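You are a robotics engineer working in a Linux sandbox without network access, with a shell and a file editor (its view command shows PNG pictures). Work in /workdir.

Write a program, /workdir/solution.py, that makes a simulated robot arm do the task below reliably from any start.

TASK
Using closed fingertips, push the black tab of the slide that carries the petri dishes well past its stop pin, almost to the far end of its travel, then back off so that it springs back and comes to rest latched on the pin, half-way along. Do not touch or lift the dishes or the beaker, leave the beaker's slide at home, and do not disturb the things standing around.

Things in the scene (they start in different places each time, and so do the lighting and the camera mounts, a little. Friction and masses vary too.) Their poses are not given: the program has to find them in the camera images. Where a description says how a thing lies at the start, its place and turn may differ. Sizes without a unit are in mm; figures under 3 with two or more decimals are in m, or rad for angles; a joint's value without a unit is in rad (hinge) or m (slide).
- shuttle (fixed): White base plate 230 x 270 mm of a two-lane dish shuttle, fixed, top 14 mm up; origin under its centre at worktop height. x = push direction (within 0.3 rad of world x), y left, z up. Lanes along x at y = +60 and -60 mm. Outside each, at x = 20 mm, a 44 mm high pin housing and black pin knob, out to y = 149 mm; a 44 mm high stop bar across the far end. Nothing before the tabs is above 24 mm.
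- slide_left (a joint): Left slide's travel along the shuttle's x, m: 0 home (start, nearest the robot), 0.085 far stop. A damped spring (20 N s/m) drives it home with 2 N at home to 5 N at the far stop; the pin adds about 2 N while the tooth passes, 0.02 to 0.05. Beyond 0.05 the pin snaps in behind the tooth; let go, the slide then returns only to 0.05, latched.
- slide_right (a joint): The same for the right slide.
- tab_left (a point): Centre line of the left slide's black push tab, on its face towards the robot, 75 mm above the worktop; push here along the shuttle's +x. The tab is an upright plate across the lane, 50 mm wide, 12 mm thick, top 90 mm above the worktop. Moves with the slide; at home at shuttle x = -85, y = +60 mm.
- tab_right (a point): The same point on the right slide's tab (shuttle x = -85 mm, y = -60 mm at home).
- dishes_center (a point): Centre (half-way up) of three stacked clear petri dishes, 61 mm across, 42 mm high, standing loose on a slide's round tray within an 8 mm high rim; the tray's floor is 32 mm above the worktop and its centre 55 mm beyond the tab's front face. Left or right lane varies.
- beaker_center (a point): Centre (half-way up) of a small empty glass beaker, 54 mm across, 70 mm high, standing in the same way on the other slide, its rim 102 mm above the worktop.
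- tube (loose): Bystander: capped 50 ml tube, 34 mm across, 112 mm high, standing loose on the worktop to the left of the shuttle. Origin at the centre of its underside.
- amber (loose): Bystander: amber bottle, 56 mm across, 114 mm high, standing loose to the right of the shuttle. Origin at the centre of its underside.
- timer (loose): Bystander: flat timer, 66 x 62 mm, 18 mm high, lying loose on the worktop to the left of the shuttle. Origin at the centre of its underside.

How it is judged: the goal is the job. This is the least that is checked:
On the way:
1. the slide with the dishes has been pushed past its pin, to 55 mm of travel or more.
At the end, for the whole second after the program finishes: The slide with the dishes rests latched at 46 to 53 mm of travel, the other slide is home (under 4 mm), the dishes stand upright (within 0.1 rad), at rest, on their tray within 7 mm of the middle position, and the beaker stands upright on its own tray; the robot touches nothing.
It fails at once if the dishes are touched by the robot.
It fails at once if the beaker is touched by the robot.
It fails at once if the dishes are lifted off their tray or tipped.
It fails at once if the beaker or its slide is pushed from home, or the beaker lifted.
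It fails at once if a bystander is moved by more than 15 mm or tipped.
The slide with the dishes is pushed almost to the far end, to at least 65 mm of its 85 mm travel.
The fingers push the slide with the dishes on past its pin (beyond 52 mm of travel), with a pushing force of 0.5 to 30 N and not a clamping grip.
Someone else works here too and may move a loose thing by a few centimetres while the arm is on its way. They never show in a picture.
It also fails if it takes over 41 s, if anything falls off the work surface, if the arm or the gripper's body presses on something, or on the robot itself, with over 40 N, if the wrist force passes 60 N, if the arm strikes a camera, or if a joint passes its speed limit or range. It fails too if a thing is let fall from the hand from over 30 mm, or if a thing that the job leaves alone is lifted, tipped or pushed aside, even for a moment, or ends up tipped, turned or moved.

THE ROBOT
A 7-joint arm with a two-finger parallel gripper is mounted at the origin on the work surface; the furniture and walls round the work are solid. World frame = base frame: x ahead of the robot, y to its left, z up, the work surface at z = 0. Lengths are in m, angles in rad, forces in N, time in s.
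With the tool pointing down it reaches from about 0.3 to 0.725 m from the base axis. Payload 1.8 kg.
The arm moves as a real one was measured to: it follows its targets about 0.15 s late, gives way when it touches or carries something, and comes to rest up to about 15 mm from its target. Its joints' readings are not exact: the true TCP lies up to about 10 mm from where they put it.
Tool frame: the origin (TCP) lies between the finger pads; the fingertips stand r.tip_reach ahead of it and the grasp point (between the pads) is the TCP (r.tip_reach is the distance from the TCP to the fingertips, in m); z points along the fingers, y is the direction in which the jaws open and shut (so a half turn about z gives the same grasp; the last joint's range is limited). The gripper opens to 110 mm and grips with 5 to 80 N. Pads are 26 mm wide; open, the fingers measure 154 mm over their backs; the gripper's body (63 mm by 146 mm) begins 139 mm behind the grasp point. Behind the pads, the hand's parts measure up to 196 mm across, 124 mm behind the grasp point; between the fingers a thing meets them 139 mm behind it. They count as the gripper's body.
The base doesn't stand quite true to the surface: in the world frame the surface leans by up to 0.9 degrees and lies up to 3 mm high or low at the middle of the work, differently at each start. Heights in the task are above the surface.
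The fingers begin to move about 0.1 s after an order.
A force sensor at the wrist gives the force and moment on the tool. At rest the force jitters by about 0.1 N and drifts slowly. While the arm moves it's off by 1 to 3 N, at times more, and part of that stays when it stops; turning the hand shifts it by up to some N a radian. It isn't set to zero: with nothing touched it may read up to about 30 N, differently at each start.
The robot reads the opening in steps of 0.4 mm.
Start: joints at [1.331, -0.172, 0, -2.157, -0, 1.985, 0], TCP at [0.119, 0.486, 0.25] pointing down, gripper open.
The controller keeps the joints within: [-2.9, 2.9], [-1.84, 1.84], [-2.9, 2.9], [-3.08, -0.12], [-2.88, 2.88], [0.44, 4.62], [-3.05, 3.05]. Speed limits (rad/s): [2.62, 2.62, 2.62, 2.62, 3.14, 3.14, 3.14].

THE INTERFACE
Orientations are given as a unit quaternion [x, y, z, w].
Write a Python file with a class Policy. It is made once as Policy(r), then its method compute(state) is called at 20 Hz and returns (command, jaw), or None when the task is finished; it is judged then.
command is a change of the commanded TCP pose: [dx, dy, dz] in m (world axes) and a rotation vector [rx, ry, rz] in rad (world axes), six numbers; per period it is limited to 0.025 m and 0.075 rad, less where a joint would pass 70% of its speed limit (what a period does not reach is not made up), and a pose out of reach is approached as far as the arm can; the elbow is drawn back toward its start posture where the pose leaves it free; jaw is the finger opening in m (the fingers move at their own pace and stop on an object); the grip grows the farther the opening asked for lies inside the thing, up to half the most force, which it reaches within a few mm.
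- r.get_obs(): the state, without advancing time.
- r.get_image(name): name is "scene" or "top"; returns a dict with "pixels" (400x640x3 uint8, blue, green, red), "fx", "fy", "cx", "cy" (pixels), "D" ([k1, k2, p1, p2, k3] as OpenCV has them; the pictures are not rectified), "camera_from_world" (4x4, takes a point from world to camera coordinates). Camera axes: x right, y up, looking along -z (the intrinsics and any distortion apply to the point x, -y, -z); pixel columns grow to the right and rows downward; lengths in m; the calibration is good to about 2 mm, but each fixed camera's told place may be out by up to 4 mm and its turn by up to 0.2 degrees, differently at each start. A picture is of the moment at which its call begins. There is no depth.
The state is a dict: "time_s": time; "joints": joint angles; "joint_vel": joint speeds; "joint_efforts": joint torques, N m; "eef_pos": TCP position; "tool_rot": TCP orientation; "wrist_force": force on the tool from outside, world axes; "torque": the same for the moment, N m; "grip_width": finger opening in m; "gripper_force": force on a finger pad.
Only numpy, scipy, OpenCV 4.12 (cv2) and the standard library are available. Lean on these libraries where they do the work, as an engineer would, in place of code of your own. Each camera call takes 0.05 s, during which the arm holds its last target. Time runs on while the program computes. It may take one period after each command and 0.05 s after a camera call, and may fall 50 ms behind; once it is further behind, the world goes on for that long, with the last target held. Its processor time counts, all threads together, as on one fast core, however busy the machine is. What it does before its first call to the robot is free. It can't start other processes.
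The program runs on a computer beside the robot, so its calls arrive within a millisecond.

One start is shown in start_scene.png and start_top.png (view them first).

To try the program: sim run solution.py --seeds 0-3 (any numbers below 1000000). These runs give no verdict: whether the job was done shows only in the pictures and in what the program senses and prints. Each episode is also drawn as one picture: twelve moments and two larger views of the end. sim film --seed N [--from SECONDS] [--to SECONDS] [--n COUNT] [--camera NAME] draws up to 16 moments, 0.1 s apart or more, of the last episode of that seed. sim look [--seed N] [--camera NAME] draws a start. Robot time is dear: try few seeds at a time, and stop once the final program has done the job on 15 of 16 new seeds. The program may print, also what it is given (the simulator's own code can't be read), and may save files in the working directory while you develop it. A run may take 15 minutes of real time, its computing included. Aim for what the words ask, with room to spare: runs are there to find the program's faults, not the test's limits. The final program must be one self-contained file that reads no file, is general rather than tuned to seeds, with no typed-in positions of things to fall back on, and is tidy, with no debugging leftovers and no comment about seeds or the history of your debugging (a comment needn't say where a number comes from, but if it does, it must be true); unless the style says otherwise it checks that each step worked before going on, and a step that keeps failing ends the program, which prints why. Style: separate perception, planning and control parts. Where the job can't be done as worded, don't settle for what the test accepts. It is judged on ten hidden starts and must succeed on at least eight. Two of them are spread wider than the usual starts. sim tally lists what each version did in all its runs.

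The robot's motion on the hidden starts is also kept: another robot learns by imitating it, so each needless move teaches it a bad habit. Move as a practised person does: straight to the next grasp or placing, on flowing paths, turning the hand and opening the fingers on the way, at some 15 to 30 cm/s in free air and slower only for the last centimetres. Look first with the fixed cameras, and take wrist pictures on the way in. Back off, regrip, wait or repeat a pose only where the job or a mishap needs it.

View /workdir/start_scene.png

View /workdir/start_top.png

```bash
cd /workdir; ls -la; sim --help; sim run --help; sim look --help; sim film --help; python -V; nproc
```

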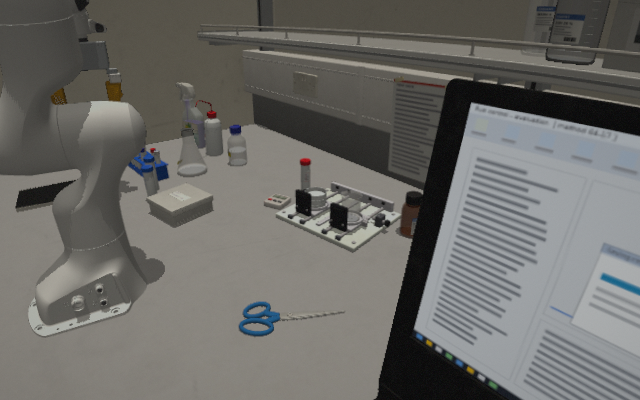

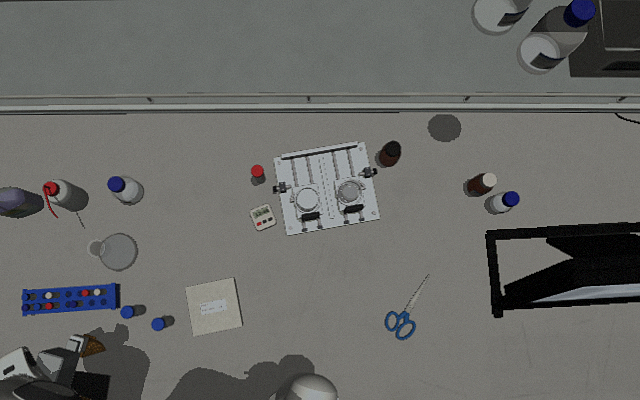

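```text
total 792
drwxr-xr-x  3 agent agent   4096 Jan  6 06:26 .
drwxr-xr-x 23 root  root    4096 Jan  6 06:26 ..
drwxr-xr-x  2 agent agent   4096 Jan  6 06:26 pics
-rw-r--r--  1 agent agent 357916 Jan  1  1970 start_scene.png
-rw-r--r--  1 agent agent 436480 Jan  1  1970 start_top.png
usage: sim [-h] {run,look,film,tally} ...

positional arguments:
  {run,look,film,tally}

options:
  -h, --help            show this help message and exit
usage: sim run [-h] [--seeds SEEDS] [--film] program

positional arguments:
  program

options:
  -h, --help     show this help message and exit
  --seeds SEEDS
  --film
usage: sim look [-h] [--seed SEED] [--camera CAMERA]

options:
  -h, --help       show this help message and exit
  --seed SEED
  --camera CAMERA
usage: sim film [-h] [--seed SEED] [--from START] [--to STOP] [--n N]
                [--camera CAMERA]

options:
  -h, --help       show this help message and exit
  --seed SEED
  --from START
  --to STOP
  --n N
  --camera CAMERA
Python 3.13.15
4
```

```bash
cd /workdir; sim look --seed 1; sim look --seed 2 --camera top; ls -la pics; sim tally
python -c "
import cv2
a=cv2.imread('start_top.png')[120:260,230:420];b=cv2.imread('start_scene.png')[140:280,250:440]
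import numpy as np
cv2.imwrite('z.png',np.vstack([cv2.resize(x,None,fx=5,fy=5,interpolation=cv2.INTER_CUBIC) for x in (a,b)]))"
```

View /workdir/z.png

```text
picture: /workdir/pics/look_1.png
picture: /workdir/pics/look_2.png
total 792
drwxr-xr-x 2 agent agent   4096 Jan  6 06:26 .
drwxr-xr-x 3 agent agent   4096 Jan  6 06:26 ..
-rw-r--r-- 1 agent agent 354116 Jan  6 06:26 look_1.png
-rw-r--r-- 1 agent agent 442912 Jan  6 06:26 look_2.png
no runs yet
```

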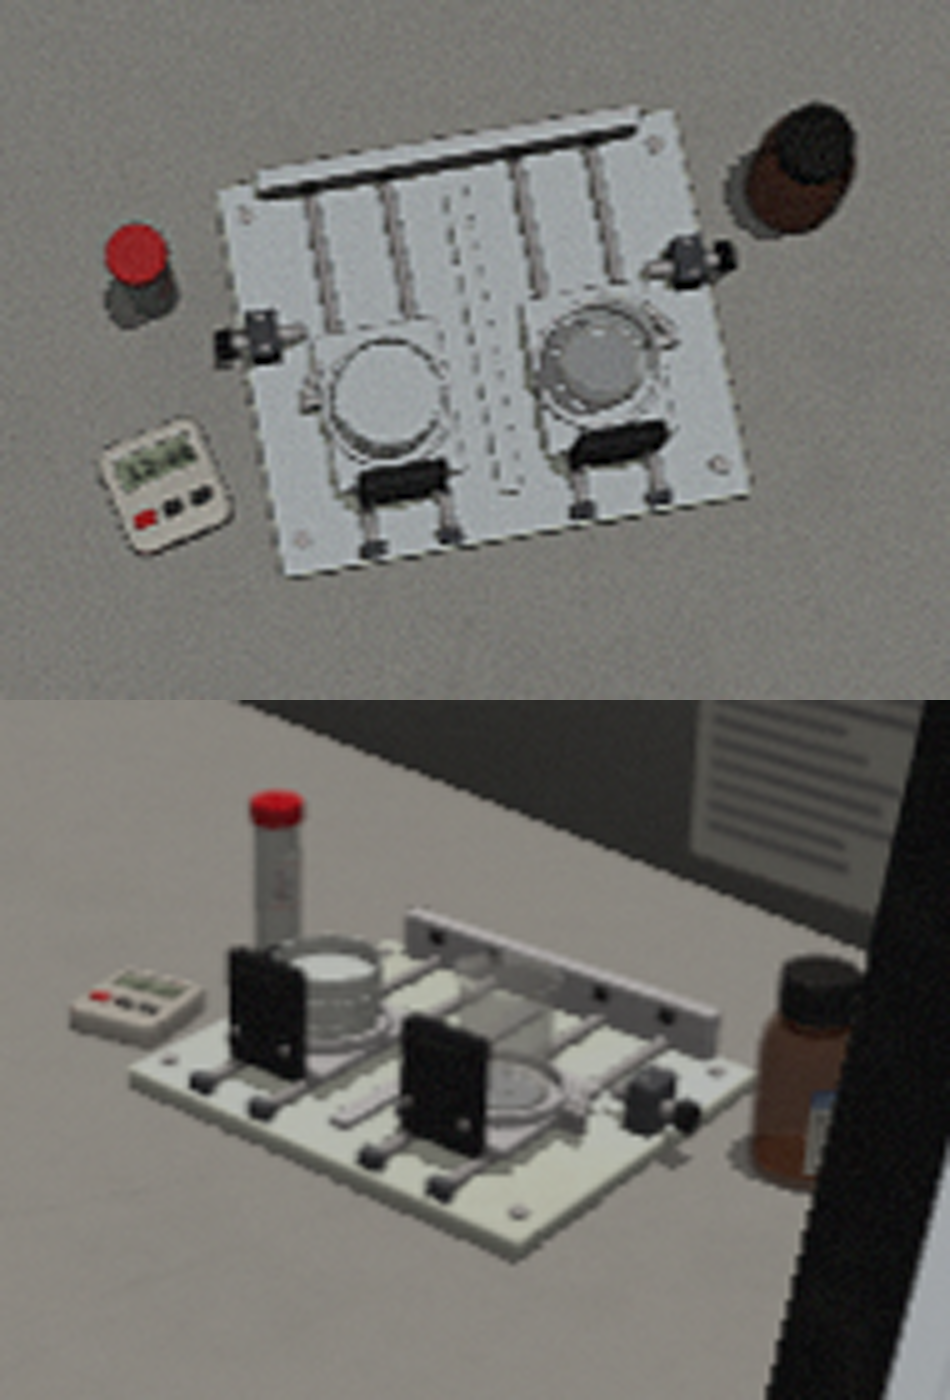

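```bash
cd /workdir; mkdir -p data; cat > cap.py <<'E'
import numpy as np, pickle, os, time
class Policy:
    def __init__(s,r):
        s.r=r
    def compute(s,st):
        d={n:s.r.get_image(n) for n in('scene','top')}
        d['st']=st; d['tip']=s.r.tip_reach
        k=len(os.listdir('/workdir/data'))
        pickle.dump(d,open(f'/workdir/data/{time.time():.3f}.pkl','wb'))
        print(s.r.tip_reach,st,[a for a in dir(s.r) if a[0]!='_'])
        for n in('scene','top'): print({k:v for k,v in d[n].items() if k!='pixels'})
        return None
E
time sim run cap.py --seeds 0-1; ls data pics
```

```text
seed 0: ran (1.4 s)
  peaks (forces smoothed over 0.04 s; joint_speed as a share of its limit): {'wrist_N': 0.08, 'joint_speed': 0.0}
  printed:
    0.019 {'time_s': 0.0, 'joints': array([ 1.33099582e+00, -1.67575376e-01,  8.23000434e-06, -2.15602832e+00,
           -8.41109648e-08,  1.98539037e+00,  7.94770984e-06]), 'joint_vel': array([-1.07292507e-03, -3.13190581e-04, -3.95132286e-04, -1.58527646e-06,
            5.15913067e-04,  1.93937216e-03,  1.28869638e-04]), 'joint_efforts': array([ -0.09434836, -28.12442844,  -0.22708216,  25.53537606,
             0.73946594,   2.67910946,  -0.0448823 ]), 'eef_pos': array([0.11877077, 0.48577603, 0.24841642]), 'tool_rot': array([ 0.78660846,  0.61745022, -0.00120407,  0.00094607]), 'wrist_force': array([  7.50555413,  14.71759455, -24.67059183]), 'torque': array([ 0.38927488, -0.47669612, -0.16805751]), 'gripper_force': 0.0, 'grip_width': 0.110558} ['MotionError', 'get_image', 'get_obs', 'tip_reach']
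    {'fx': 378.82553055400103, 'fy': 378.82553055400103, 'cx': 321.12528763798076, 'cy': 196.72279388472478, 'D': array([-0.06733565,  0.        ,  0.        ,  0.        ,  0.        ]), 'camera_from_world': array([[ 0.77541218, -0.63053997, -0.03398954, -0.43025544],
           [ 0.2842577 ,  0.30049072,  0.91044104, -0.20137205],
           [-0.56385593, -0.71562886,  0.41224001, -0.78536003],
           [ 0.        ,  0.        ,  0.        ,  1.        ]])}
    {'fx': 494.24967559125383, 'fy': 494.24967559125383, 'cx': 311.11236137825586, 'cy': 199.59214963779402, 'D': array([-0.03171839,  0.        ,  0.        ,  0.        ,  0.        ]), 'camera_from_world': array([[ 0.00404169, -0.99997379, -0.00600656, -0.02072079],
           [ 0.98815948,  0.00307251,  0.15339948, -0.54836785],
           [-0.153377  , -0.00655543,  0.988146  , -1.30670127],
           [ 0.        ,  0.        ,  0.        ,  1.        ]])}
seed 1: ran (1.4 s)
  peaks (forces smoothed over 0.04 s; joint_speed as a share of its limit): {'wrist_N': 0.06, 'joint_speed': 0.0}
  printed:
    0.019 {'time_s': 0.0, 'joints': array([ 1.33100085e+00, -1.67546810e-01,  1.97557345e-05, -2.15602989e+00,
            1.18363315e-06,  1.98541612e+00, -2.21153038e-06]), 'joint_vel': array([-0.0008648 ,  0.00013556,  0.00123192,  0.00118874,  0.00070039,
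            0.0009086 ,  0.00062537]), 'joint_efforts': array([ -0.36287417, -27.74636379,  -0.53050413,  25.65595842,
             0.75801539,   2.72973018,  -0.04554082]), 'eef_pos': array([0.11876392, 0.48578329, 0.24840363]), 'tool_rot': array([ 0.78660042,  0.61746046, -0.00120556,  0.00094773]), 'wrist_force': array([  2.27234359, -13.82257774,  -6.35603006]), 'torque': array([-0.16195082,  0.03356397, -0.14878019]), 'gripper_force': 0.0, 'grip_width': 0.110558} ['MotionError', 'get_image', 'get_obs', 'tip_reach']
    {'fx': 378.82553055400103, 'fy': 378.82553055400103, 'cx': 321.12528763798076, 'cy': 196.72279388472478, 'D': array([-0.06733565,  0.        ,  0.        ,  0.        ,  0.        ]), 'camera_from_world': array([[ 0.77566307, -0.63103215, -0.01205114, -0.44376732],
           [ 0.27756925,  0.32391461,  0.90445267, -0.20779165],
           [-0.56683518, -0.70489556,  0.42640372, -0.76285553],
           [ 0.        ,  0.        ,  0.        ,  1.        ]])}
    {'fx': 494.24967559125383, 'fy': 494.24967559125383, 'cx': 311.11236137825586, 'cy': 199.59214963779402, 'D': array([-0.03171839,  0.        ,  0.        ,  0.        ,  0.        ]), 'camera_from_world': array([[-0.01915883, -0.99979473,  0.00659029, -0.02856805],
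           [ 0.99297256, -0.01825735,  0.116928  , -0.51878438],
           [-0.11678368,  0.00878418,  0.99311853, -1.31983448],
           [ 0.        ,  0.        ,  0.        ,  1.        ]])}
2 run
data:
1799216826.048.pkl
1799216828.423.pkl

pics:
look_1.png
look_2.png

real	0m10.954s
user	0m0.034s
sys	0m0.009s
```

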